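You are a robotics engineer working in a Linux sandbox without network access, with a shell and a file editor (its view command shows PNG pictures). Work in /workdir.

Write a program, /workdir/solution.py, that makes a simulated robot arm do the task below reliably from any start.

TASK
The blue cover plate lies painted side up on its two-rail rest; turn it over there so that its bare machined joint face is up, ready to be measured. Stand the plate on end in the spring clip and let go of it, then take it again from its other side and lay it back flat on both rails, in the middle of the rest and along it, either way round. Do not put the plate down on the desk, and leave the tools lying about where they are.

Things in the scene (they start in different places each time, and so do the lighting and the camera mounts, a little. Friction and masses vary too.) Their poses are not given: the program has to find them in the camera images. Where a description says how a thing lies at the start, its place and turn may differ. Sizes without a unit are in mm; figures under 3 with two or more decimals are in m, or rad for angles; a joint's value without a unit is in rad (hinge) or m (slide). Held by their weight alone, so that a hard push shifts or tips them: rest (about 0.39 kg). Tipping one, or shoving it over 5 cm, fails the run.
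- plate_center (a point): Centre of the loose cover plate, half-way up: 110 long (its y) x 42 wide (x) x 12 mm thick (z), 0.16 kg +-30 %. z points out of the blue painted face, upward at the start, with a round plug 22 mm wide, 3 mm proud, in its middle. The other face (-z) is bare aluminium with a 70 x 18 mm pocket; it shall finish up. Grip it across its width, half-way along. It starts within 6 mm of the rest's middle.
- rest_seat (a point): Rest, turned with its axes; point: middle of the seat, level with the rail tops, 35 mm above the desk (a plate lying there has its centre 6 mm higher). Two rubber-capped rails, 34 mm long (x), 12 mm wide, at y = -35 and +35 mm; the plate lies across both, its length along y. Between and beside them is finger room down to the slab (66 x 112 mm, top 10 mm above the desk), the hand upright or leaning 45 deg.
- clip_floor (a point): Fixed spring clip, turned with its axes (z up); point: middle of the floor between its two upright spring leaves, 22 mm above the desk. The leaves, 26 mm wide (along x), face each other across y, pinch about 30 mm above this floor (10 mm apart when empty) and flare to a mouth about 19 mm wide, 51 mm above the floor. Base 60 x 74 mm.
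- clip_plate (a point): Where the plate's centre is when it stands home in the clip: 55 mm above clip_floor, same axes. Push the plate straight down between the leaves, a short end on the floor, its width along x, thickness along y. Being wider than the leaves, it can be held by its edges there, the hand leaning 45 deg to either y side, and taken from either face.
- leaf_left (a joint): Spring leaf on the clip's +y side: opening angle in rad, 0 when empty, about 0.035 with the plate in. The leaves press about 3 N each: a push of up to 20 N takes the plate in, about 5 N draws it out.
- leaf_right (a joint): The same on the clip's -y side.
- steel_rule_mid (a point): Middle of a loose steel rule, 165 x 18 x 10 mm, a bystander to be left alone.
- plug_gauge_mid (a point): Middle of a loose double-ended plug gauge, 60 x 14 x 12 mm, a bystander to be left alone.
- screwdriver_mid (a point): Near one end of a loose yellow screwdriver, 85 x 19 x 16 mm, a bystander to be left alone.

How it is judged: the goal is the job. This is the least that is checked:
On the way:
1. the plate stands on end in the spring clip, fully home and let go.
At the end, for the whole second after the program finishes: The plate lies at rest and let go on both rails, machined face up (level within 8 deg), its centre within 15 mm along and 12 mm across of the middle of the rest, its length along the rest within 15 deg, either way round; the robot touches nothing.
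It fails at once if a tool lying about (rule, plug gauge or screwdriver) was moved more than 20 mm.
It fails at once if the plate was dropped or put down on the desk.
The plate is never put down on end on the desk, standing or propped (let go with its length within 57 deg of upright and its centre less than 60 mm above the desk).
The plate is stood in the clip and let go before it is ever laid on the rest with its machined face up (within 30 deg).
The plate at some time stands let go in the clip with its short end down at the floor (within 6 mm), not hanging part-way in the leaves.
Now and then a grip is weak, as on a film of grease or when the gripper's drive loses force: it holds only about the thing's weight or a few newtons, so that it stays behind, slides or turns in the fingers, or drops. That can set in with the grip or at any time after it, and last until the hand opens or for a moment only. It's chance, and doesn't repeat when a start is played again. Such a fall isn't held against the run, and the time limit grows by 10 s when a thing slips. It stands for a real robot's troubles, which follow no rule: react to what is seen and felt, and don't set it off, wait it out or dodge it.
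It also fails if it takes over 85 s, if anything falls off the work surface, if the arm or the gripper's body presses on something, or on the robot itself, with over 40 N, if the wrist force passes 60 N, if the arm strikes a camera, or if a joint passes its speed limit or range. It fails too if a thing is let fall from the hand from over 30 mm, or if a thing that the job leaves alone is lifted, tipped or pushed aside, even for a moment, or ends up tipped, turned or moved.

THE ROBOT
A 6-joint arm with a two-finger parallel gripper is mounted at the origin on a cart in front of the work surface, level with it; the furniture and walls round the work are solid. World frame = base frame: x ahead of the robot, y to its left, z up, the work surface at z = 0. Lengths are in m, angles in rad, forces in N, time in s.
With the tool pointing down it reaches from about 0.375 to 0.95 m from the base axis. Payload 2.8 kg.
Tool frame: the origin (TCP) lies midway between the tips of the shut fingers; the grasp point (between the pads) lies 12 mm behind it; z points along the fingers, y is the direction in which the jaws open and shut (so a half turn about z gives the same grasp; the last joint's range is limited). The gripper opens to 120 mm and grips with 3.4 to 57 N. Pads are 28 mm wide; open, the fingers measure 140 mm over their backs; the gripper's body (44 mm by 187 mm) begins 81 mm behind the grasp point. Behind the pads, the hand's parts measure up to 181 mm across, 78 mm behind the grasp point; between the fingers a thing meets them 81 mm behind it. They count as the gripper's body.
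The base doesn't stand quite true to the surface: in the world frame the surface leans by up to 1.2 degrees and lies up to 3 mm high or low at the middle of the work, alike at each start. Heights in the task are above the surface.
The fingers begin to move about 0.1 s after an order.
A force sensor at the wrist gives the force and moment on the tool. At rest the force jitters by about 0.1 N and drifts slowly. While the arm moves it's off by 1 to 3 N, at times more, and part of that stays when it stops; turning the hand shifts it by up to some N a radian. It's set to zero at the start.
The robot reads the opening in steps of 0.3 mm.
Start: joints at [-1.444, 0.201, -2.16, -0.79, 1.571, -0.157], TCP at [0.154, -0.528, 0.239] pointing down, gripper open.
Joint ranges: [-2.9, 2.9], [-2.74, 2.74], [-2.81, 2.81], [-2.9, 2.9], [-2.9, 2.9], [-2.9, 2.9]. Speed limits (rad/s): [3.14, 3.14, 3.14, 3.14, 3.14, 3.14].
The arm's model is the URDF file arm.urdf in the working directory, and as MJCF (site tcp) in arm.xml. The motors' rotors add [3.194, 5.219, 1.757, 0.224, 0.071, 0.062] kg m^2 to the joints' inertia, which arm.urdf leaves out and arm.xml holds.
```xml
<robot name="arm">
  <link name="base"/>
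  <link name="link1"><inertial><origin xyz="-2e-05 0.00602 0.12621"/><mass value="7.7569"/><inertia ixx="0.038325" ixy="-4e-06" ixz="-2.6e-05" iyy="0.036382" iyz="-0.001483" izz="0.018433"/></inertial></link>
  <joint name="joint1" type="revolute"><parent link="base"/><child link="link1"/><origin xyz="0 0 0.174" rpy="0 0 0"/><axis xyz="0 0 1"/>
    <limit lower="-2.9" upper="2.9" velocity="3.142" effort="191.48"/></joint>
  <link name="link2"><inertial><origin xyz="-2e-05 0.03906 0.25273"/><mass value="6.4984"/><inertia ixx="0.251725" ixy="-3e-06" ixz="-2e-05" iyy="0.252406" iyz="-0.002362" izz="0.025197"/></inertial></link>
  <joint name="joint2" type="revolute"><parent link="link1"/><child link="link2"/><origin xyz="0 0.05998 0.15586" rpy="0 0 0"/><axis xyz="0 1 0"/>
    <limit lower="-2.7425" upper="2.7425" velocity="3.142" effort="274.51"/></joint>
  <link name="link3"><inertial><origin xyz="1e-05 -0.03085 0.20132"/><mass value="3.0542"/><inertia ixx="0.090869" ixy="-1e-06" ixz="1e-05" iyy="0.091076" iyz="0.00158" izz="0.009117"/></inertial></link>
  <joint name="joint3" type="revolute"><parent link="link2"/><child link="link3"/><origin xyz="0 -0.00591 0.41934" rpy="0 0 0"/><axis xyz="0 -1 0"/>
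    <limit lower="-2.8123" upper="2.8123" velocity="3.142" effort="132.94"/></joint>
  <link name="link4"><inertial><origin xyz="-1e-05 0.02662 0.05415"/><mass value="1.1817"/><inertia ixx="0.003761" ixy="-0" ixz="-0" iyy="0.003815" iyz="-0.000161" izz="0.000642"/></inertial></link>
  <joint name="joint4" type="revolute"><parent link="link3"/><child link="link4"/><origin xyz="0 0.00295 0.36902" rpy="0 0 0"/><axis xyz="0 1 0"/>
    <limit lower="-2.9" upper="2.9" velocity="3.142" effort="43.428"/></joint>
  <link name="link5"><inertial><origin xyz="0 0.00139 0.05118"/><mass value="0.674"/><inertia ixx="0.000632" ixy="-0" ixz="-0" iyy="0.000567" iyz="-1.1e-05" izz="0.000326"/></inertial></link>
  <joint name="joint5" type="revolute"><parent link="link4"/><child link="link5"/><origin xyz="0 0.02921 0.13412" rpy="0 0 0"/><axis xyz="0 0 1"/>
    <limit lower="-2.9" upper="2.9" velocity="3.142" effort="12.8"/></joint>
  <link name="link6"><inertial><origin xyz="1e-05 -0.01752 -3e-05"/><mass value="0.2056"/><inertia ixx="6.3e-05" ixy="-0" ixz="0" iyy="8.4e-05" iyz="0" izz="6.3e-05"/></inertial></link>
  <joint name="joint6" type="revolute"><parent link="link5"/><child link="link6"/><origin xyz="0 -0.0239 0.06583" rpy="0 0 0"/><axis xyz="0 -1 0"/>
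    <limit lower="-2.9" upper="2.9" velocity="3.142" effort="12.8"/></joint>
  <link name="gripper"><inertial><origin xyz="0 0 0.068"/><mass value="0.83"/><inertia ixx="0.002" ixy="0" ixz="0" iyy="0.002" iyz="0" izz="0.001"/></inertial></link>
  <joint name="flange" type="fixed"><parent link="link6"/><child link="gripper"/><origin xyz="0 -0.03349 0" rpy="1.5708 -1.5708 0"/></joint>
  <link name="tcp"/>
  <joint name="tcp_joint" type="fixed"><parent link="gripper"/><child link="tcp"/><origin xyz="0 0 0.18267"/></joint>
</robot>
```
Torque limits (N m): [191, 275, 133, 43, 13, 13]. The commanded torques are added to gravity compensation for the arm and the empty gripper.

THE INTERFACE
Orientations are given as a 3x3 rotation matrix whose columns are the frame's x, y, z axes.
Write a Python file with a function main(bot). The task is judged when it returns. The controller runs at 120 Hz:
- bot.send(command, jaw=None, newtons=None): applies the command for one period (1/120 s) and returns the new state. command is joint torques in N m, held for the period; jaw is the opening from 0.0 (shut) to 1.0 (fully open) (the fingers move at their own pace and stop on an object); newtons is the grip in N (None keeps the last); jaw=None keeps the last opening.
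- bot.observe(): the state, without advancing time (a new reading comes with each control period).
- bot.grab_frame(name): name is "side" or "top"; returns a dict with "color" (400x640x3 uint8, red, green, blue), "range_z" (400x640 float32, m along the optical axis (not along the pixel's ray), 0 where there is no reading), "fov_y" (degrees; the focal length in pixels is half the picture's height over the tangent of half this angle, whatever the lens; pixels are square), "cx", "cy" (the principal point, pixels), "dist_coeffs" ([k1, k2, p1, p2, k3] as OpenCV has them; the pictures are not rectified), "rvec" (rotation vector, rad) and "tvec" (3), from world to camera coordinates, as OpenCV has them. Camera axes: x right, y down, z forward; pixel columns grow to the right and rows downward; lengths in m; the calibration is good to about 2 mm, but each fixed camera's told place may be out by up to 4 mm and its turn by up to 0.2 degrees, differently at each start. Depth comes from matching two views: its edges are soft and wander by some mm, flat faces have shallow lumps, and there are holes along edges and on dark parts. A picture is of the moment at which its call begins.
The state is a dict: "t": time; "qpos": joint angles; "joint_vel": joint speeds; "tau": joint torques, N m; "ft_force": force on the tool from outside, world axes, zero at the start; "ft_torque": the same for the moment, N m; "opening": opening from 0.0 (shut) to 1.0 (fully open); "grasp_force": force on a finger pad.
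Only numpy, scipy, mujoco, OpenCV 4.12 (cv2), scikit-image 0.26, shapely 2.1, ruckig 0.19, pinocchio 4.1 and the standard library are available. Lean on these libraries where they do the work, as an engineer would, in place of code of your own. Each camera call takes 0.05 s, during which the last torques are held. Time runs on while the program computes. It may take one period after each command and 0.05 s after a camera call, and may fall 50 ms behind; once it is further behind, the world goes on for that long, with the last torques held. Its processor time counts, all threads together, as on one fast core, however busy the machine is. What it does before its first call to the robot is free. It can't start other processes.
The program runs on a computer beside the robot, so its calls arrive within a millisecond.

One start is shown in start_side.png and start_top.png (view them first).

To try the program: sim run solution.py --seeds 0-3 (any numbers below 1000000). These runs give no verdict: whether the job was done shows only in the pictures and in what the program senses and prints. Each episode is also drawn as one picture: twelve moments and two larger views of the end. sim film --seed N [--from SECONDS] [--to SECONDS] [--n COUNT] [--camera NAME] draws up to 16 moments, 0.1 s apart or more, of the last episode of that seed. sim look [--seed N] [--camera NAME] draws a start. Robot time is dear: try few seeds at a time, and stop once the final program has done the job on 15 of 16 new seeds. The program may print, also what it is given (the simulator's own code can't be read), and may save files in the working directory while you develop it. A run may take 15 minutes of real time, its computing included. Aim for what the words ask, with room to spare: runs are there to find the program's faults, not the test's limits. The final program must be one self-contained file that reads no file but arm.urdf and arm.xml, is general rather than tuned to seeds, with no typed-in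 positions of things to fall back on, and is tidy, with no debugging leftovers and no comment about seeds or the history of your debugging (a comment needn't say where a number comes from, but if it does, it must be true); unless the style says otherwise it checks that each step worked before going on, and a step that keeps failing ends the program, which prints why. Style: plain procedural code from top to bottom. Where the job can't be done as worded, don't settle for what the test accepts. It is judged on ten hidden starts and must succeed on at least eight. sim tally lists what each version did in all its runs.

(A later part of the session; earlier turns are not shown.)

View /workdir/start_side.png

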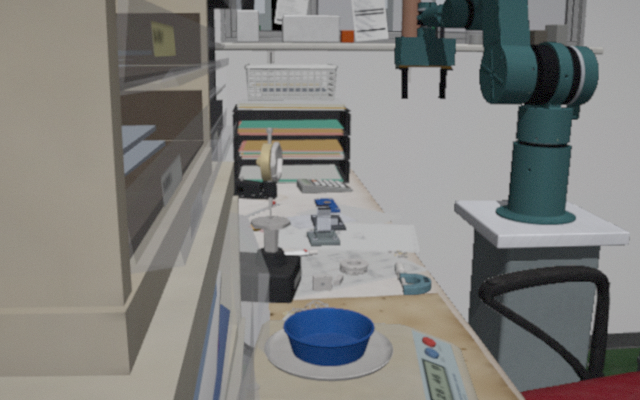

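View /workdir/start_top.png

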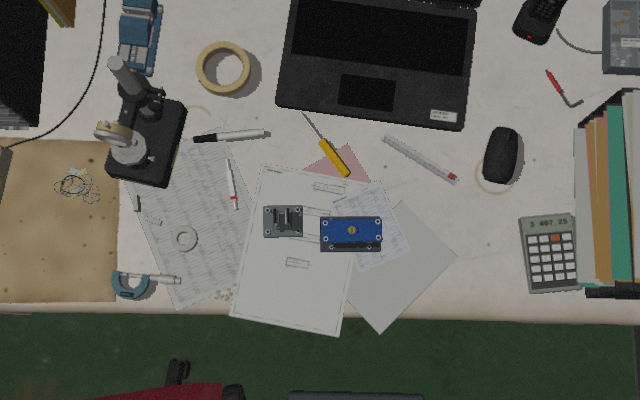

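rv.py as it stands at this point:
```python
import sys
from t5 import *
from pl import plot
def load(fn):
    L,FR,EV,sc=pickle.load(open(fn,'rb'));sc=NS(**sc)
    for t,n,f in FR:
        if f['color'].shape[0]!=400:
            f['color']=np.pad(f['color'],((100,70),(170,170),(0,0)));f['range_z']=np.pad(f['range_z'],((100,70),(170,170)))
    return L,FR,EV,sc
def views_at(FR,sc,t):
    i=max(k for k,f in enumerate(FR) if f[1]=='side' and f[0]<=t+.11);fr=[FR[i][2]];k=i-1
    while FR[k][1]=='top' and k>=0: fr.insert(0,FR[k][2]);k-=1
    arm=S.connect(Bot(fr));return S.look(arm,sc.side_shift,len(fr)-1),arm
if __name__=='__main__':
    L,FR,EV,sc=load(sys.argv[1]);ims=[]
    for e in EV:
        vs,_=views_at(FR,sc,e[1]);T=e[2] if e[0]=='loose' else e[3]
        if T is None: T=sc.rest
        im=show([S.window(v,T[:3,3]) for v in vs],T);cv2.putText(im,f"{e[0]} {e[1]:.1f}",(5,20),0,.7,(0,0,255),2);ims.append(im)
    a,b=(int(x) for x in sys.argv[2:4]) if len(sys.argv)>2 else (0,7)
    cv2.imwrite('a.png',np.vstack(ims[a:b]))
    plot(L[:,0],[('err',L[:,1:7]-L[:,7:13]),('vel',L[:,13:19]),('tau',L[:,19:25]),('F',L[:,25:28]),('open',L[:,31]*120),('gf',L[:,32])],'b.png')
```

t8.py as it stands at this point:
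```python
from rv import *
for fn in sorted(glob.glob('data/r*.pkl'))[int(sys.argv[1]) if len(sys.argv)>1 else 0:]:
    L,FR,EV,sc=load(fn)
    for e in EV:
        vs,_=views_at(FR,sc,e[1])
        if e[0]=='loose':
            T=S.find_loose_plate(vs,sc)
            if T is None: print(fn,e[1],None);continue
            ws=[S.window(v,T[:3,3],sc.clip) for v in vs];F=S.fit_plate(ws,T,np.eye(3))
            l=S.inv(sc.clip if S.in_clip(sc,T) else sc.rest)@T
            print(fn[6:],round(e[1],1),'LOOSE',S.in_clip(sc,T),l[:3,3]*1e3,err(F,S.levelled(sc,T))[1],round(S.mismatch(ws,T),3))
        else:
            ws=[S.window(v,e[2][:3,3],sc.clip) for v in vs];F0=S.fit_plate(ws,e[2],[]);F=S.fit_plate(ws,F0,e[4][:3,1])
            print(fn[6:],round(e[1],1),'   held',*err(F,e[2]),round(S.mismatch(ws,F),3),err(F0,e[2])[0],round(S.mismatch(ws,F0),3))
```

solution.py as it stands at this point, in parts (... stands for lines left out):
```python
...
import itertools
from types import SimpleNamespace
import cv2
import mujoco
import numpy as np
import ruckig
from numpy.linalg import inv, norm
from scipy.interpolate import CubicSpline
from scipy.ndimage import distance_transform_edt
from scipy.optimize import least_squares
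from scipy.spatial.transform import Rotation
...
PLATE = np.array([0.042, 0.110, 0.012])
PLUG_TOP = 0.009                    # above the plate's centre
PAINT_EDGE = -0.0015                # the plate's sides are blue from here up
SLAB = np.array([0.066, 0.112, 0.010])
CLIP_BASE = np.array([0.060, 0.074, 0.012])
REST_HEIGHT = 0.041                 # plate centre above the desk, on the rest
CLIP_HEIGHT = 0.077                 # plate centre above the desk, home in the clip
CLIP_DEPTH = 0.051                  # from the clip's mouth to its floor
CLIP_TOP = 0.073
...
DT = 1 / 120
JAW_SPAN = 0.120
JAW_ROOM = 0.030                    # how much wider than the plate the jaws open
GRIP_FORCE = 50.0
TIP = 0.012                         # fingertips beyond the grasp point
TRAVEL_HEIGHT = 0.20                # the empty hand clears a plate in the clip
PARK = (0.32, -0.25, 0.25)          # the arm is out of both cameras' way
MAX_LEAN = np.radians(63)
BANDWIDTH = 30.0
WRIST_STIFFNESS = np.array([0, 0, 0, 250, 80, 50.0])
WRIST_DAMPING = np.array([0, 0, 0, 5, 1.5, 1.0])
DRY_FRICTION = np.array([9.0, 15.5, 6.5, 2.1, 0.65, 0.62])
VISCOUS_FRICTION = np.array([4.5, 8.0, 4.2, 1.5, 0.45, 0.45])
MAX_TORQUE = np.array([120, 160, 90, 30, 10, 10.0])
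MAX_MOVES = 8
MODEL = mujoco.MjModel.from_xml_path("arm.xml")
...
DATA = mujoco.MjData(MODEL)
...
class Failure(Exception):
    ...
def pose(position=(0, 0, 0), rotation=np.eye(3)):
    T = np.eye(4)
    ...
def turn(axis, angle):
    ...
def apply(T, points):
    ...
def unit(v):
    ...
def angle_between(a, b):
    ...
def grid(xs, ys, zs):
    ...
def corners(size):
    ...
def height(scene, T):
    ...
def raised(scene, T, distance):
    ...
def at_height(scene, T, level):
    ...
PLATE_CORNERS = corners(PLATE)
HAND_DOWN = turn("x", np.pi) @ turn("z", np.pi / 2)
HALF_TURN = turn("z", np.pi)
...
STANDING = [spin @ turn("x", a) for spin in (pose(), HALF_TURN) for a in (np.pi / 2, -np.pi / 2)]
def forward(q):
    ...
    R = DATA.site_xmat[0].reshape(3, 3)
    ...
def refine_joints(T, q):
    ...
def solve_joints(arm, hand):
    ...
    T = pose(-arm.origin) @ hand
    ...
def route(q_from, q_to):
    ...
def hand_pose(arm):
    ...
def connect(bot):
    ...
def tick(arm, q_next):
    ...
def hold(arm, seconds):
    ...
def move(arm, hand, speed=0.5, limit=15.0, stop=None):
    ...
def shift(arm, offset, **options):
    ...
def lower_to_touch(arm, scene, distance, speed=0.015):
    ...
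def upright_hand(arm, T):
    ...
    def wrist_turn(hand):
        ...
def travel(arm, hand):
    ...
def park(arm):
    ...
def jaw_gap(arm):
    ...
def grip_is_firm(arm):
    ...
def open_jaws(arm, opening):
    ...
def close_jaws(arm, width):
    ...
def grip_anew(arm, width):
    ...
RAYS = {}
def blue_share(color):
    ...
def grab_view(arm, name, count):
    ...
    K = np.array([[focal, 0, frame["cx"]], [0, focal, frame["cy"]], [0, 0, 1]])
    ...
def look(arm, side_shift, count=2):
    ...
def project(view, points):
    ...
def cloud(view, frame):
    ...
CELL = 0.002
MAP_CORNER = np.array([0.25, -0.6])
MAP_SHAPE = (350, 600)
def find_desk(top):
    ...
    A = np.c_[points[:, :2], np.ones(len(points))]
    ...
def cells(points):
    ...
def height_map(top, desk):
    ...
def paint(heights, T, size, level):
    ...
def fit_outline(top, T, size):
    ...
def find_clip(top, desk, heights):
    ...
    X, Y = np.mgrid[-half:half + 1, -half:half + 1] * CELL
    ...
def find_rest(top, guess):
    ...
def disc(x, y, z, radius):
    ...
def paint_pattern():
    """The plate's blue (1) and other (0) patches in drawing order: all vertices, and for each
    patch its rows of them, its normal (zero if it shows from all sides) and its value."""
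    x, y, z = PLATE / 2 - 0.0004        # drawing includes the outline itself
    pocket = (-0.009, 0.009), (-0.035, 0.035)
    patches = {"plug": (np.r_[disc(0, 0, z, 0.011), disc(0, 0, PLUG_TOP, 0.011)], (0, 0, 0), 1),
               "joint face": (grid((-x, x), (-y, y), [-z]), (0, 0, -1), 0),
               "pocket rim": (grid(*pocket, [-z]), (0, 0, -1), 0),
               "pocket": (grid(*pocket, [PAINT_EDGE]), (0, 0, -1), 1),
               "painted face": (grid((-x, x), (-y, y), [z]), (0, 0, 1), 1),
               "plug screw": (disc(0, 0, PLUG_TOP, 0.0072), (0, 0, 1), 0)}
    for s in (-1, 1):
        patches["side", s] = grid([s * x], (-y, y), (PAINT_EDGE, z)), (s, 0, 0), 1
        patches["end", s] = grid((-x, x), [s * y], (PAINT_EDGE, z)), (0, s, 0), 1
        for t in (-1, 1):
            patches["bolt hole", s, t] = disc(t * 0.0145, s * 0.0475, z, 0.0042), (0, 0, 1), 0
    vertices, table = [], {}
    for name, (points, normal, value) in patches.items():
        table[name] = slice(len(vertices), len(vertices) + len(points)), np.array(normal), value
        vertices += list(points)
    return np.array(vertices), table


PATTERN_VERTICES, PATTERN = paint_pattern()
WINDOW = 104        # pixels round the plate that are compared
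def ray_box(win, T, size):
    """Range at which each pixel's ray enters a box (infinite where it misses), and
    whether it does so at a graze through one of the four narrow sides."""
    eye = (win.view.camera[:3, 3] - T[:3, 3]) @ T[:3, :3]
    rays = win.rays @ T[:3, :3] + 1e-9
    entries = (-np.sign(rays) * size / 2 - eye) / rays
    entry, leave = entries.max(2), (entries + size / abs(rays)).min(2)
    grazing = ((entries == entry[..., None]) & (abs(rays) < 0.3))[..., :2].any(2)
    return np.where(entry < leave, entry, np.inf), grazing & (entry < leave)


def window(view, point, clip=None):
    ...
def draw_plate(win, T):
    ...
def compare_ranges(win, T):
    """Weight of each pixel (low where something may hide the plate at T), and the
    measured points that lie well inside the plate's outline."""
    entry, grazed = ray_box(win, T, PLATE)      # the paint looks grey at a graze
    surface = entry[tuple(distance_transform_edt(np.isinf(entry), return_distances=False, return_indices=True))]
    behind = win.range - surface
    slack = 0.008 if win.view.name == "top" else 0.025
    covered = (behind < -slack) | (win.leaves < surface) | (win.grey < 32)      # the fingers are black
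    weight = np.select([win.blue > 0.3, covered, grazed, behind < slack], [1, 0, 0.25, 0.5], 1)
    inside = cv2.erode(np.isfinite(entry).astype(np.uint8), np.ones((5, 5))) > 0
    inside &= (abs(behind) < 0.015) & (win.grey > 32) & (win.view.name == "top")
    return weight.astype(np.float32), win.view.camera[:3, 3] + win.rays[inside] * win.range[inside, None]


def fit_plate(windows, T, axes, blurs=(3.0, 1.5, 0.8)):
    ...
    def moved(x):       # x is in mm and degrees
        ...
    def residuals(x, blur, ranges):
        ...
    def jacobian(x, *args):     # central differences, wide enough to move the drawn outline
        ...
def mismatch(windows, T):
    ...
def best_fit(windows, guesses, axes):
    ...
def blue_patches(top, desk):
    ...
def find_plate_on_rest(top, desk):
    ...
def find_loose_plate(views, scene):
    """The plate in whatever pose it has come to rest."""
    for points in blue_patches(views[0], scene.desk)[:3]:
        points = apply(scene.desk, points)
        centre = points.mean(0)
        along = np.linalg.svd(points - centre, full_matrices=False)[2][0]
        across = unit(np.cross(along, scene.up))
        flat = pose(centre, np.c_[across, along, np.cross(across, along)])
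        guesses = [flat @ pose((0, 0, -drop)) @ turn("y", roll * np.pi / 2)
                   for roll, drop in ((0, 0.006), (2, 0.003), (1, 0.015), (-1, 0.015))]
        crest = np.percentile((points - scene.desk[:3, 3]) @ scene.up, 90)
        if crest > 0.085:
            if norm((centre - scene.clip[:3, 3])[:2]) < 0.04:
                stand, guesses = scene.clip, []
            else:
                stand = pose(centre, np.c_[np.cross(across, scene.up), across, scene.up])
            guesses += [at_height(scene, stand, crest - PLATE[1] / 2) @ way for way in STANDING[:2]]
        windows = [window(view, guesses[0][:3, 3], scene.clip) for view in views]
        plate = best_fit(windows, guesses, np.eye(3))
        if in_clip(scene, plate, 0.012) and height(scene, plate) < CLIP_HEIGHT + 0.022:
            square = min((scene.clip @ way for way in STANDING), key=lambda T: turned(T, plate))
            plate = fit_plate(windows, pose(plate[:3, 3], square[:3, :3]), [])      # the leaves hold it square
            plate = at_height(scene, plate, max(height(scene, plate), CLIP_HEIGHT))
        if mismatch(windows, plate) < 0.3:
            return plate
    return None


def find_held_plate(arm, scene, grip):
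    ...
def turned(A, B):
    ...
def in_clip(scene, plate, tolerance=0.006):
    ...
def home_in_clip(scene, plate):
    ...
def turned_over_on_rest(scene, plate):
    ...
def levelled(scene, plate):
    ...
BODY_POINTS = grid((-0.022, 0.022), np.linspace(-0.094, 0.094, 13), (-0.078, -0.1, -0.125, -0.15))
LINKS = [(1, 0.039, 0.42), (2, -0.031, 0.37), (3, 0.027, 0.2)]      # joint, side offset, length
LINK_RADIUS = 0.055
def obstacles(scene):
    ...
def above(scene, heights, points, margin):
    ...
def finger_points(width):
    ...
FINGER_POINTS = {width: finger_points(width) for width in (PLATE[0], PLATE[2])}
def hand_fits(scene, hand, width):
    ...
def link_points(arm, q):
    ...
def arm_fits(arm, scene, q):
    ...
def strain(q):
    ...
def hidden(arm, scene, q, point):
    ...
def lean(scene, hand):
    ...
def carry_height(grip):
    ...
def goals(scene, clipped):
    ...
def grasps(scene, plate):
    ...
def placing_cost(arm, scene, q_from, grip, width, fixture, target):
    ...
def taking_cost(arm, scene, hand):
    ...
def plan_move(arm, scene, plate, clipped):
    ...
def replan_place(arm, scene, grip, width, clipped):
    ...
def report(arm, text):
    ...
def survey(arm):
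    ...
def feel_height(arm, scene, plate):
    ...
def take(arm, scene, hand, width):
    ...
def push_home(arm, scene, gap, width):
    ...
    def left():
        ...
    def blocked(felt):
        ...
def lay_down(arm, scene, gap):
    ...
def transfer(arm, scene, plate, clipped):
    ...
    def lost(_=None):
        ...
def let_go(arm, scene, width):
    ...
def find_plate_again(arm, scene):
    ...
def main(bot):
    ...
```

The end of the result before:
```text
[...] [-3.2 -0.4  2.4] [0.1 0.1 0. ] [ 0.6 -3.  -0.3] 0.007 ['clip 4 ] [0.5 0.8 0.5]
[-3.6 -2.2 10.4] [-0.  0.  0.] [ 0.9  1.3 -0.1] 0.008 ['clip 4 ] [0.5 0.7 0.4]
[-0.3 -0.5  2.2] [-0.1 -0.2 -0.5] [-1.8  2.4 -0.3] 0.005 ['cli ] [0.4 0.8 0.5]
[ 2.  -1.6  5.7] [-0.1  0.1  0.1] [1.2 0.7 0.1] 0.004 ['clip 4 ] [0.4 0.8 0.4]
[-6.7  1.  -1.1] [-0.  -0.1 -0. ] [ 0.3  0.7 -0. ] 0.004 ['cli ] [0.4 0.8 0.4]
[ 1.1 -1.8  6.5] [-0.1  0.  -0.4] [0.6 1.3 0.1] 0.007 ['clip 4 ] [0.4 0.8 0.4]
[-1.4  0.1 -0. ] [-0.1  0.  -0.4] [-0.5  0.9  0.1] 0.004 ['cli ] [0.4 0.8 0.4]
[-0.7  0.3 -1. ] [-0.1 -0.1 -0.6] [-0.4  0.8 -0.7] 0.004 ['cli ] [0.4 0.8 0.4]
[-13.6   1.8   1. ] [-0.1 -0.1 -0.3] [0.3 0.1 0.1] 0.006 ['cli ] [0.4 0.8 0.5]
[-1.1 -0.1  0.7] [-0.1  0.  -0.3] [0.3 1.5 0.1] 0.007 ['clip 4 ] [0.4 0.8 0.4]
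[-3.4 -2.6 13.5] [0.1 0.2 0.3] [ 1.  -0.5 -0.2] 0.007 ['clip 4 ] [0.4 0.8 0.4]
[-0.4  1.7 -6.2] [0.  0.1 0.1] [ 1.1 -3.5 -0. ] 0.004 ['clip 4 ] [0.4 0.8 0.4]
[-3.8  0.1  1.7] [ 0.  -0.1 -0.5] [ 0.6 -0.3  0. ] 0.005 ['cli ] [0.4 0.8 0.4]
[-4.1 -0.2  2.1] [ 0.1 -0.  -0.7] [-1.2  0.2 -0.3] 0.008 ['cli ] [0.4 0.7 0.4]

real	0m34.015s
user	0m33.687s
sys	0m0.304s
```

```bash
cd /workdir; rm data/r2210*.pkl; sed -i 's/if mismatch(windows, plate) < 0.3:/if mismatch(windows, plate) < 0.35:/' solution.py; cat solution.py wrap.py > dev.py; sim run dev.py --seeds 7-18 > out.txt; grep -v "plan \|taking\|drawn\|printed" out.txt | cut -c1-130
```

```text
seed 7: ran (31.29 s, 2.23 s of it while the program computed)
  peaks (forces smoothed over 0.04 s; joint_speed as a share of its limit): {'wrist_N': 18.72, 'joint_speed': 0.57}
       9.7 held [1.6 0.2 0.1] [-0.  0.  0.] mm 0.007 origin [ 1.6 -0.   1.3] gf 50
       12.1 held [-1.9  0.1 -0.9] [-0.  0.  0.] mm 0.095 origin [-0.  -0.6  1.2] gf 50
       push left 0.4 pinch [2.9 1.5 9.8] end [-5.1 -3.  24. ]
       loose [-0.5  0.5  0. ] [90.  0.  0.] 0.176
     17.6 s  the plate stands home in the clip
       22.9 held [-0.2 -0.4  0.6] [ 0. -0.  0.] mm 0.07 origin [-0.8 -0.1  1.2] gf 50
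       25.5 held [2.  1.2 3.4] [-0.  -0.   0.1] mm 0.097 origin [ 1.3 -0.   1.3] gf 50
       lay left 2.9 [-1.1 -1.4  3.2]
       loose [ 0.8 -1.  -2.1] [  -1.5   -1.7 -179. ] 0.039
     29.4 s  done: the plate lies on the rest, machined face up
       data/r221573613.pkl min gf held 50.0 rest moved [0.3 0.4 0. ] [-0.  -0.   0.1]
seed 8: ran (31.65 s, 2.43 s of it while the program computed)
  peaks (forces smoothed over 0.04 s; joint_speed as a share of its limit): {'wrist_N': 20.7, 'joint_speed': 0.55}
       9.8 held [-1.1 -0.   0.4] [-0.  0.  0.] mm 0.013 origin [-1.  -0.2 -0.9] gf 50
       12.3 held [-0.5 -0.8 -0.2] [ 0.  0. -0.] mm 0.033 origin [-1.6 -0.3 -0.9] gf 50
       push left -0.6 pinch [ 2.6  1.8 10.2] end [-5.6 -1.  24.7]
       loose [ 1.8 -0.6 -0. ] [90.  0.  0.] 0.047
     17.4 s  the plate stands home in the clip
       22.5 held [ 0.1  0.2 -0. ] [0. 0. 0.] mm 0.027 origin [-1.4 -1.1 -0.9] gf 50
       25.4 held [0.3 0.6 2.1] [ 0.1 -0.  -0. ] mm 0.087 origin [-1.2 -1.  -0.9] gf 50
       lay left 1.4 [-1.5 -1.6  5.8]
       loose [ 0.8 -0.9 -1.1] [  -1.9    0.5 -177.9] 0.084
     29.7 s  done: the plate lies on the rest, machined face up
       data/r221573967.pkl min gf held 50.0 rest moved [0.1 1.1 0. ] [-0.  -0.   0.3]
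seed 9: ran (33.09 s, 2.12 s of it while the program computed)
  peaks (forces smoothed over 0.04 s; joint_speed as a share of its limit): {'wrist_N': 18.92, 'joint_speed': 0.55}
       10.4 held [4.2 0.9 1.2] [ 0.1 -0.  -0. ] mm 0.018 origin [3.9 0.9 7.8] gf 50
       12.8 held [-2.3 -0.5  2.2] [-0.  0. -0.] mm 0.048 origin [1.9 0.2 7.7] gf 50
       push left 0.0 pinch [2.4 2.9 9.4] end [-6.1  4.6 22.9]
       loose [1.8 0.2 0. ] [-90.   0.   0.] 0.02
     18.5 s  the plate stands home in the clip
       23.8 held [ 0.1 -0.1  1.5] [ 0.  -0.1 -0. ] mm 0.034 origin [1.6 0.4 7.7] gf 50
       26.9 held [2.3 2.2 0.3] [-0. -0.  0.] mm 0.123 origin [4.2 1.2 7.8] gf 50
       lay left 0.7 [-1.8  1.9  4.3]
       loose [-0.2 -0.7 -0.7] [  -1.7    0.9 -179.8] 0.033
     31.2 s  done: the plate lies on the rest, machined face up
       data/r221576388.pkl min gf held 50.0 rest moved [3.5 1.1 0.1] [ 0.   0.  -0.2]
seed 10: ran (32.31 s, 2.33 s of it while the program computed)
  peaks (forces smoothed over 0.04 s; joint_speed as a share of its limit): {'wrist_N': 17.76, 'joint_speed': 0.57}
       9.8 held [ 0.2 -0.1 -0.2] [-0.   0.1 -0. ] mm 0.01 origin [ 0.6 -0.  -1. ] gf 50
       12.2 held [-0.4  1.3 -1.8] [ 0.  0. -0.] mm 0.074 origin [ 0.8  0.  -1. ] gf 50
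       push left 0.5 pinch [ 3.7  1.4 10.4] end [-5.7 -0.1 21.1]
       loose [ 1.3 -0.3  0. ] [90.  0.  0.] 0.115
     17.4 s  the plate stands home in the clip
       23.4 held [ 0.2 -0.  -0.6] [-0. -0. -0.] mm 0.051 origin [ 0.4  1.3 -1. ] gf 50
       26.0 held [0.3 0.6 1.3] [ 0.4 -0.1 -0.1] mm 0.108 origin [ 0.1  1.3 -1. ] gf 50
       lay left -0.3 [-1.3 -0.3  4.8]
       loose [ 1.9  0.1 -1. ] [ 179.9   -0.1 -179.3] 0.104
     30.4 s  done: the plate lies on the rest, machined face up
       data/r221572118.pkl min gf held 15.8 rest moved [0.4 1.4 0. ] [ 0.   0.  -0.1]
seed 11: ran (32.78 s, 2.3 s of it while the program computed)
  peaks (forces smoothed over 0.04 s; joint_speed as a share of its limit): {'wrist_N': 20.85, 'joint_speed': 0.57}
       10.3 held [-5.8  0.9 -0.5] [-0.  0.  0.] mm 0.006 origin [-5.7  0.4  2.6] gf 50
       12.7 held [-0.3 -0.9  0.6] [ 0. -0. -0.] mm 0.022 origin [-6.   0.4  2.6] gf 50
       push left -1.2 pinch [2.4 1.2 9.4] end [-4.4 -1.7 23.7]
       loose [ 2.  -0.6  0. ] [90.  0.  0.] 0.03
     18.1 s  the plate stands home in the clip
       23.3 held [ 0.6  0.1 -1.2] [ 0. -0. -0.] mm 0.015 origin [-5.6 -0.6  2.6] gf 50
       26.2 held [-0.3 -0.9  0.2] [ 0. -0.  0.] mm 0.016 origin [-5.9 -0.6  2.6] gf 50
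       lay left -0.2 [-1.4 -2.1  4.4]
       loose [ 0.5  0.1 -1.7] [ 179.8    0.  -177.8] 0.025
     30.9 s  done: the plate lies on the rest, machined face up
       data/r221610309.pkl min gf held 50.0 rest moved [0.7 0.5 0. ] [ 0.  0. -0.]
seed 12: ran (32.02 s, 2.11 s of it while the program computed)
  peaks (forces smoothed over 0.04 s; joint_speed as a share of its limit): {'wrist_N': 18.2, 'joint_speed': 0.57}
       9.9 held [-1.2  0.4  0.9] [0. 0. 0.] mm 0.007 origin [-1.   0.   2.2] gf 50
       12.3 held [-0.5  1.6  5.6] [-0. -0.  0.] mm 0.028 origin [-1.8  0.1  2.2] gf 50
       push left 1.5 pinch [ 2.8  1.5 12. ] end [-5.5  2.  23.6]
       loose [ 0.5 -0.1  0. ] [-90.   0.   0.] 0.038
     17.9 s  the plate stands home in the clip
       23.2 held [-0.1 -0.3 -0.4] [ 0. -0.  0.] mm 0.032 origin [-2.   1.7  2.2] gf 50
       25.8 held [ 1.4 -0.6  0.5] [-0. -0.  0.] mm 0.027 origin [-0.9  1.6  2.2] gf 50
       lay left -0.3 [-2.2  1.7  5. ]
       loose [ 0.8  1.4 -2. ] [-179.8   -1.2 -179.8] 0.036
     30.1 s  done: the plate lies on the rest, machined face up
       data/r221610660.pkl min gf held 50.0 rest moved [0.6 0.2 0. ] [ 0.   0.  -0.2]
seed 13: ran (32.46 s, 2.39 s of it while the program computed)
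  peaks (forces smoothed over 0.04 s; joint_speed as a share of its limit): {'wrist_N': 18.06, 'joint_speed': 0.57}
       10.1 held [0.3 0.2 1. ] [0. 0. 0.] mm 0.008 origin [ 0.5 -0.   5.8] gf 50
       12.5 held [-0.4 -0.3  2.4] [-0.  0. -0.] mm 0.028 origin [ 0.3 -0.   5.8] gf 50
       push left 0.8 pinch [2.7 2.3 8.7] end [-3.7  1.7 23.2]
       loose [ 1.4  0.9 -0. ] [-90.   0.   0.] 0.039
     18.1 s  the plate stands home in the clip
       23.5 held [-0.  -0.6  1.8] [ 0. -0.  0.] mm 0.034 origin [ 0.3 -0.3  5.8] gf 50
       26.1 held [0.7 0.3 1.6] [-0. -0.  0.] mm 0.021 origin [ 0.8 -0.3  5.8] gf 50
       lay left 0.3 [-0.9  1.4  3.9]
       loose [ 1.   0.2 -2.1] [  0.1   1.2 179.4] 0.045
     30.4 s  done: the plate lies on the rest, machined face up
       data/r221615141.pkl min gf held 50.0 rest moved [0.8 0.3 0. ] [ 0.   0.  -0.3]
seed 14: ran (32.26 s, 2.38 s of it while the program computed)
  peaks (forces smoothed over 0.04 s; joint_speed as a share of its limit): {'wrist_N': 17.28, 'joint_speed': 0.56}
       9.9 held [ 0.4 -0.4  0.9] [ 0.  0. -0.] mm 0.016 origin [ 0.3  0.1 -0. ] gf 50
       12.3 held [-0.6  5.   8. ] [-0.  0.  0.] mm 0.019 origin [ 1.2  0.3 -0. ] gf 50
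       push left 2.4 pinch [3.2 2.  8.4] end [-4.6  2.1 20. ]
       loose [ 2.3 -0.1  0.4] [-90.   0.   0.] 0.015
     18.0 s  the plate stands home in the clip
       23.5 held [0.1 0.  2.1] [ 0.  -0.1 -0. ] mm 0.02 origin [-0.3  5.1 -0. ] gf 50
       26.1 held [-0.8 -1.5  1.5] [-0. -0. -0.] mm 0.03 origin [-1.6  4.7 -0.1] gf 50
       lay left 1.2 [-1.   1.3  4.2]
       loose [ 0.4  0.3 -0.2] [   0.2    0.4 -179.9] 0.03
     30.4 s  done: the plate lies on the rest, machined face up
       data/r221617631.pkl min gf held 50.0 rest moved [ 0.6 -0.2  0. ] [-0.  -0.   0.1]
seed 15: ran (22.15 s, 1.43 s of it while the program computed)
  peaks (forces smoothed over 0.04 s; joint_speed as a share of its limit): {'wrist_N': 17.46, 'joint_speed': 0.55}
       10.2 held [-2.4  0.2  0.5] [-0.  0. -0.] mm 0.01 origin [-2.4  0.1  5.3] gf 50
       12.7 held [-0.3 -0.4 -1.8] [-3.7 -0.3 -0. ] mm 0.075 origin [-2.7  0.1  5.3] gf 50
     12.7 s  the plate has shifted in the fingers
       push left 50.7 pinch [1.9 1.5 1.7] end [-0.4 -0.1  9.1]
     13.7 s  the plate struck the clip too high
       14.5 held [ 0.3 -2.6 -1.2] [-2.8 -0.2 -0. ] mm 0.045 origin [-2.3  0.1  5.3] gf 50
     14.5 s  the plate has shifted in the fingers
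       push left 49.4 pinch [1.7 1.2 1.5] end [-3.9 -2.2 22.7]
     15.5 s  the plate struck the clip too high
       16.4 held [-0.3  0.5  0.1] [0. 0. 0.] mm 0.049 origin [-2.3  0.1  5.3] gf 50
       push left 49.1 pinch [2.1 2.  2.4] end [-0.1 -0.5  7.8]
     17.3 s  the plate struck the clip too high
       18.1 held [-0.3 -0.1 -0. ] [0.  0.1 0. ] mm 0.046 origin [-2.3  0.4  5.3] gf 50
       push left 49.5 pinch [2.1 1.4 1.7] end [-0.7 -1.1 11.3]
     19.0 s  the plate struck the clip too high
       19.8 held [-0.6  0.2 -0.5] [0.  0.1 0. ] mm 0.051 origin [-2.5  0.4  5.3] gf 50
       push left 48.7 pinch [2.4 1.6 1.4] end [-0.3 -1.1  9. ]
     20.8 s  the plate struck the clip too high
     20.8 s  stopped: the plate could not be set down on the clip
       data/r221641974.pkl min gf held 50.0 rest moved [0. 0. 0.] [0. 0. 0.]
seed 16: ran (31.72 s, 2.22 s of it while the program computed)
  peaks (forces smoothed over 0.04 s; joint_speed as a share of its limit): {'wrist_N': 16.42, 'joint_speed': 0.54}
       9.6 held [-1.7  0.1  0.6] [-0.  0.  0.] mm 0.051 origin [-1.7 -0.1 -0.1] gf 50
       12.3 held [-0.5 -2.8  2.7] [-0. -0. -0.] mm 0.08 origin [-3.  -0.5 -0.1] gf 50
       push left -0.4 pinch [ 2.5  1.2 12.1] end [-4.8 -2.6 21.1]
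       loose [-0.3  0.2  0. ] [90.  0.  0.] 0.113
     17.8 s  the plate stands home in the clip
       23.1 held [0.1 0.  1.3] [ 0. -0.  0.] mm 0.037 origin [-2.3 -2.8 -0.1] gf 50
       25.7 held [ 0.4 -0.6  1.4] [-0. -0.  0.] mm 0.022 origin [-2.  -2.8 -0.1] gf 50
       lay left 1.1 [-3.2 -0.9  8.5]
       loose [ 0.7 -0.6 -0.8] [ -0.9  -0.2 179.7] 0.026
     29.7 s  done: the plate lies on the rest, machined face up
       data/r221654350.pkl min gf held 49.9 rest moved [0.5 0.1 0. ] [ 0.   0.  -0.1]
seed 17: ran (32.06 s, 2.4 s of it while the program computed)
  peaks (forces smoothed over 0.04 s; joint_speed as a share of its limit): {'wrist_N': 22.91, 'joint_speed': 0.57}
       10.1 held [-3.8 -0.3 -0. ] [-0.  0. -0.] mm 0.007 origin [-3.7 -0.1 -0.1] gf 50
       12.6 held [-0.2  1.8 -0.4] [0. 0. 0.] mm 0.087 origin [-3.3 -0.  -0.1] gf 50
       push left 0.5 pinch [ 3.5  1.2 10.2] end [-6.6 -1.2 28.2]
       loose [ 1.6 -0.9 -0. ] [90.  0.  0.] 0.164
     17.7 s  the plate stands home in the clip
       23.0 held [-0.6 -2.8  0.9] [-3.3 -0.7 -0.1] mm 0.075 origin [-4.7  1.3 -0.1] gf 50
       25.6 held [ 1.2 -0.3  1. ] [ 0. -0. -0.] mm 0.016 origin [-3.7  1.4 -0.1] gf 50
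       lay left 0.2 [-1.  -1.5  4.5]
       loose [ 0.8  0.3 -1.4] [  -0.8    0.7 -179.7] 0.033
     30.2 s  done: the plate lies on the rest, machined face up
       data/r221653415.pkl min gf held 50.0 rest moved [0.7 0.3 0. ] [-0.  -0.   0.5]
seed 18: ran (31.85 s, 2.27 s of it while the program computed)
  peaks (forces smoothed over 0.04 s; joint_speed as a share of its limit): {'wrist_N': 17.63, 'joint_speed': 0.57}
       9.6 held [ 0.9 -0.5 -0.2] [0. 0. 0.] mm 0.007 origin [ 1.1  0.  -1.5] gf 50
       11.9 held [0.4 3.9 7.4] [ 0.  -0.1  0. ] mm 0.026 origin [ 2.   0.2 -1.5] gf 50
       push left 1.0 pinch [ 2.3  1.5 11.3] end [-5.1  1.7 21.4]
       loose [2.2 0.  0. ] [-90.   0.   0.] 0.03
     17.6 s  the plate stands home in the clip
       23.1 held [-0.5 -0.1  1. ] [ 0. -0.  0.] mm 0.024 origin [ 0.7  3.7 -1.5] gf 50
       25.7 held [ 0.3 -0.2  0.6] [-0.  -0.1  0. ] mm 0.015 origin [ 0.7  3.7 -1.5] gf 50
       lay left -0.1 [-1.1  0.9  4.2]
       loose [ 1.1  0.  -1.6] [179.9   0.  179.9] 0.025
     30.0 s  done: the plate lies on the rest, machined face up
       data/r221656432.pkl min gf held 50.0 rest moved [ 0.8 -0.   0. ] [-0.  -0.   0.1]
12 run
```

```bash
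cd /workdir; OMP_NUM_THREADS=1 python - <<'E'
from rv import *
ims=[]
for fn,ii in(('221641974',(1,2,3)),('221653415',(1,3)),('221573613',(1,))):
  L,FR,EV,sc=load(f'data/r{fn}.pkl')
  for i in ii:
    e=EV[i];vs,_=views_at(FR,sc,e[1]);r=[]
    ws=[S.window(v,e[2][:3,3],sc.clip) for v in vs];U=S.fit_plate(ws,e[2],[])
    top=[f for f in FR if f[1]=='top' and f[0]<e[1]+.05][-1][2];w=ws[0];c=top['color'][w.corner[1]:w.corner[1]+104,w.corner[0]:w.corner[0]+104,::-1]
    k=np.s_[28:76,28:76]
    r=[np.clip(c*1.5,0,255)]+[np.dstack([w.blue*255,w.blue*255,S.draw_plate(w,T)*255]) for T in(U,e[3])]+[np.dstack([S.compare_ranges(w,U)[0]*255]*3)]
    r=[cv2.resize(x[k].astype(np.uint8),(300,300),interpolation=0) for x in r]
    w=ws[1];r+=[cv2.resize(np.dstack([w.blue*255,w.blue*255,S.draw_plate(w,T)*255])[20:84,20:84].astype(np.uint8),(300,300),interpolation=0) for T in(U,e[3])]
    ims.append(np.hstack(r))
cv2.imwrite('a.png',np.vstack(ims))
E
```

View /workdir/a.png

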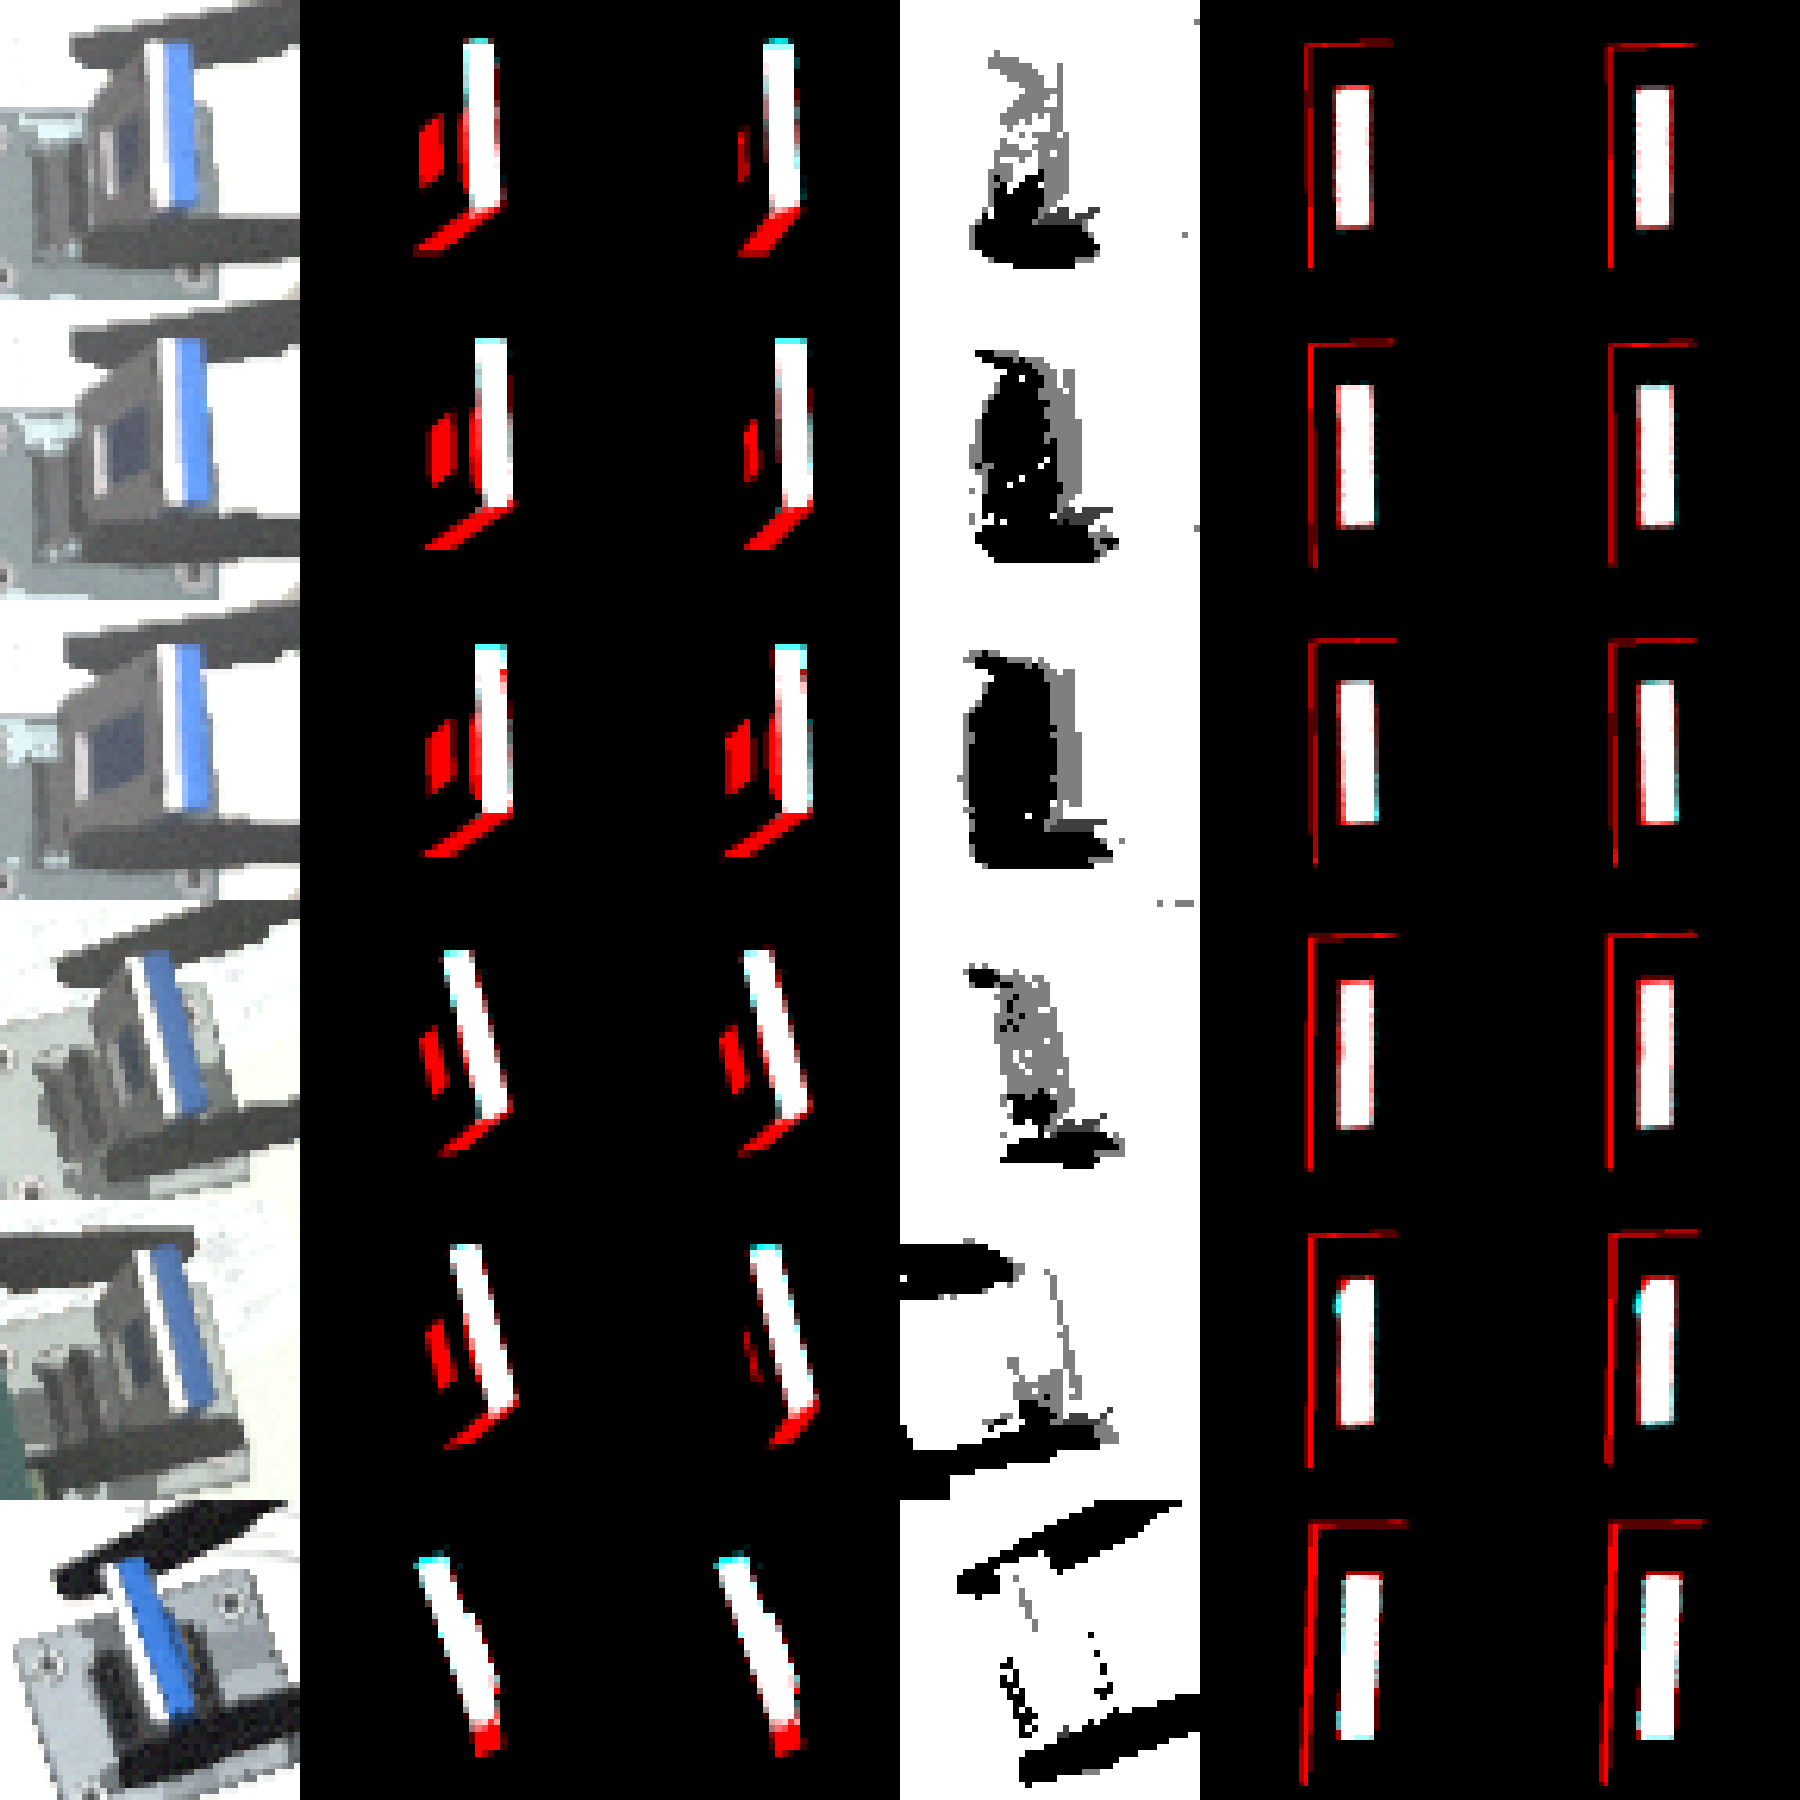

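```bash
cd /workdir; python - <<'E'
s=open('solution.py').read()
s=s.replace('''        patches["side", s] = grid([s * x], (-y, y), (PAINT_EDGE, z)), (s, 0, 0), 1
        patches["end", s] = grid((-x, x), [s * y], (PAINT_EDGE, z)), (0, s, 0), 1
''','''        for value, band in enumerate([(-z, PAINT_EDGE), (PAINT_EDGE, z)]):
            patches["side", s, value] = grid([s * x], (-y, y), band), (s, 0, 0), value
            patches["end", s, value] = grid((-x, x), [s * y], band), (0, s, 0), value
''')
s=s.replace('''(infinite where it misses), and
    whether it does so at a graze through one of the four narrow sides."""''','''(infinite where it misses), and
    the cosine of its angle of incidence there."""''')
s=s.replace("""    grazing = ((entries == entry[..., None]) & (abs(rays) < 0.3))[..., :2].any(2)
    return np.where(entry < leave, entry, np.inf), grazing & (entry < leave)
""","""    incidence = np.take_along_axis(abs(rays), entries.argmax(2)[..., None], 2)[..., 0]
    return np.where(entry < leave, entry, np.inf), np.where(entry < leave, incidence, 1)
""")
s=s.replace("    entry, grazed = ray_box(win, T, PLATE)      # the paint looks grey at a graze\n","    entry, incidence = ray_box(win, T, PLATE)\n")
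s=s.replace("    weight = np.select([win.blue > 0.3, covered, grazed, behind < slack], [1, 0, 0.25, 0.5], 1)\n","""    grazed = incidence < (0.3 if win.view.name == "top" else 0.15)             # paint may look grey there
    weight = np.select([win.blue > 0.3, covered | grazed, behind < slack], [1, 0, 0.5], 1)
""")
open('solution.py','w').write(s)
E
cat > t9.py <<'E'
from rv import *
for fn in sorted(glob.glob('data/r*.pkl')):
    L,FR,EV,sc=load(fn)
    for i,e in enumerate(EV):
        if e[0]!='held' or abs(e[2][2,1])<.9: continue
        if i!=1 and not fn.endswith('641974.pkl'): continue
        vs,_=views_at(FR,sc,e[1]);ws=[S.window(v,e[2][:3,3],sc.clip) for v in vs];U=S.fit_plate(ws,e[2],[]);F=S.fit_plate(ws,U,e[4][:3,1]);o=[]
        for w in ws[::-1]:
            en,inc=S.ray_box(w,U,S.PLATE);ins=cv2.erode(np.isfinite(en).astype(np.uint8),np.ones((7,7) if w is ws[1] else (5,5)))>0
            ins&=(abs(w.range-en)<.03)&(w.grey>32)
            if w is ws[0]: ins&=inc<.3
            P=S.apply(S.inv(U),w.view.camera[:3,3]+w.rays[ins]*w.range[ins,None])
            if len(P)<20: o.append(None);continue
            A=np.c_[P[:,1],np.ones(len(P))];r=S.least_squares(lambda x:A@x-P[:,2],np.zeros(2),loss='cauchy',f_scale=.002)
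            o.append((len(P),float(np.degrees(r.x[0]*np.sign(U[0,0])).round(1)),float((r.x[1]*1e3).round(1)),float((r.fun.std()*1e3).round(1))))
        print(fn[6:],i,err(U,e[2])[0],err(F,U)[1][0].round(1),round(S.mismatch(ws,U),3),round(S.mismatch(ws,F),3),o)
E
OMP_NUM_THREADS=1 python t9.py
```

```text
221179206.pkl 1 [ 0.4  0.3 -1.2] 0.5 0.009 0.008 [(544, 0.8, -5.7, 3.8), (107, 0.7, -5.1, 1.7)]
221184391.pkl 1 [-0.4 -0.9 -0.1] 0.0 0.02 0.02 [(584, -1.9, -7.0, 4.3), (91, -0.0, -4.3, 1.6)]
221345605.pkl 1 [-1.1  0.3 -0.7] 0.8 0.092 0.093 [(779, 0.1, -7.9, 4.4), None]
221572118.pkl 1 [-0.5  1.5 -1.9] 0.3 0.055 0.052 [(560, 0.3, -3.7, 3.2), (172, -0.6, -3.9, 1.6)]
221573613.pkl 1 [-1.8  0.1 -0.6] 0.9 0.091 0.092 [(767, -0.2, -8.0, 4.2), None]
221573967.pkl 1 [-0.6 -0.5 -0.1] 0.3 0.028 0.026 [(539, 1.9, -2.2, 3.7), (147, -1.2, -4.3, 1.0)]
221576388.pkl 1 [-2.4 -0.6  2.1] -0.6 0.047 0.046 [(587, -6.8, 6.8, 6.3), None]
221610309.pkl 1 [-0.2 -0.8  0.7] -0.0 0.016 0.016 [(587, -3.0, -4.6, 3.5), (50, -0.3, -5.0, 1.8)]
221610660.pkl 1 [-0.6  1.8  5.5] -3.4 0.028 0.024 [(607, -1.6, 5.4, 4.7), None]
221615141.pkl 1 [-0.4 -0.3  2.5] -2.6 0.025 0.023 [(672, 0.6, 3.8, 5.1), (27, -1.1, -4.7, 0.8)]
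221617631.pkl 1 [-0.6  5.1  8.1] -1.7 0.018 0.017 [(601, -5.9, 4.0, 6.1), (28, -0.3, -1.6, 1.6)]
221641974.pkl 1 [ 0.1  3.3 -0.5] 0.0 0.036 0.035 [(543, -0.9, -2.3, 3.9), (150, -0.5, -5.3, 1.7)]
221641974.pkl 2 [ 0.8  0.1 -0.8] -0.1 0.038 0.037 [(532, 3.0, -6.5, 4.0), (150, 2.2, -8.8, 1.3)]
221641974.pkl 3 [0.1 0.3 0.6] -1.7 0.035 0.037 [(545, 4.5, -10.2, 4.8), (154, 4.4, -10.8, 1.6)]
221641974.pkl 4 [-0.5 -0.1 -0.2] 2.5 0.039 0.039 [(542, 5.7, -9.1, 3.7), (149, 3.8, -9.7, 1.5)]
221641974.pkl 5 [-0.6  0.3 -0.3] 2.6 0.044 0.04 [(547, 4.5, -8.5, 4.1), (155, 4.0, -9.6, 1.5)]
221653415.pkl 1 [-0.1  2.1 -0.6] -0.8 0.056 0.057 [(586, 0.3, -1.0, 4.0), (123, -0.4, -5.8, 0.9)]
221654350.pkl 1 [-0.5 -2.7  2.9] 0.1 0.078 0.078 [(735, -0.6, -5.4, 4.0), (26, 3.1, -4.2, 2.6)]
221656432.pkl 1 [0.4 3.9 7.3] -2.5 0.027 0.027 [(601, -1.2, 6.4, 4.8), (48, 5.2, -2.1, 1.8)]
```

```bash
cd /workdir; cat > t10.py <<'E'
from rv import *
rows=[]
for fn in sorted(glob.glob('data/r*.pkl')):
    L,FR,EV,sc=load(fn)
    for i,e in enumerate(EV):
        if e[0]!='held' or abs(e[2][2,1])<.9: continue
        if i!=1 and not fn.endswith('641974.pkl'): continue
        k0=np.searchsorted(L[:,0],e[1]-.02);k1=np.searchsorted(L[:,0],min(e[1]+4,EV[i+1][1]-.3 if i+1<len(EV) else 99))
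        o=e[4][:3,3]-S.forward(L[k0,7:13])[:3,3];k=k0+L[k0:k1,27].argmax()+6
        W=L[k-2:k+3,25:31].mean(0)-L[k0-8:k0,25:31].mean(0);H=S.pose(o)@S.forward(L[k,7:13])
        rows.append((fn[6:],i,W,H,sc.clip,S.height(sc,H@e[5])-.077))
for d in(.15,.171,.19,.21):
  out=[]
  for n,i,W,H,C,left in rows:
    R=C[:3,:3];F=W[:3]@R;T=W[3:]@R;s=S.apply(S.inv(C)@H,np.array([0,0,-d]));z=(-.055 if left<.03 else -.004)-s[2]
    out.append((T[0]+z*F[1])/F[2]+s[1])
  print(d,np.array(out)*1e3)
print([(r[0][:9],round(r[5]*1e3),r[2][2].round()) for r in rows])
E
OMP_NUM_THREADS=1 python t10.py
```

```text
0.15 [ 36.6  33.9  35.8  37.4  35.7  37.9 -34.   39.4 -36.7 -33.9 -35.6  63.3  43.6  60.3  62.6  57.3  35.8  39.8 -40. ]
0.171 [ 22.1  19.2  21.4  22.2  21.3  23.5 -23.1  25.1 -22.6 -19.8 -22.6  48.2  28.4  45.4  47.9  42.   20.9  25.4 -26.1]
0.19 [  9.1   5.9   8.4   8.5   8.2  10.4 -13.3  12.2  -9.9  -7.  -10.8  34.6  14.7  31.9  34.5  28.3   7.4  12.3 -13.6]
0.21 [-4.6 -8.1 -5.4 -5.9 -5.6 -3.3 -3.  -1.4  3.5  6.5  1.7 20.2  0.2 17.7 20.5 13.8 -6.7 -1.4 -0.4]
[('221179206', 1, np.float64(18.0)), ('221184391', -2, np.float64(14.0)), ('221345605', 1, np.float64(19.0)), ('221572118', 3, np.float64(19.0)), ('221573613', 1, np.float64(18.0)), ('221573967', 0, np.float64(20.0)), ('221576388', -2, np.float64(19.0)), ('221610309', -2, np.float64(20.0)), ('221610660', -3, np.float64(19.0)), ('221615141', -1, np.float64(19.0)), ('221617631', -6, np.float64(18.0)), ('221641974', 53, np.float64(9.0)), ('221641974', 51, np.float64(19.0)), ('221641974', 50, np.float64(8.0)), ('221641974', 50, np.float64(10.0)), ('221641974', 50, np.float64(9.0)), ('221653415', 2, np.float64(24.0)), ('221654350', -3, np.float64(16.0)), ('221656432', -6, np.float64(17.0))]
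```

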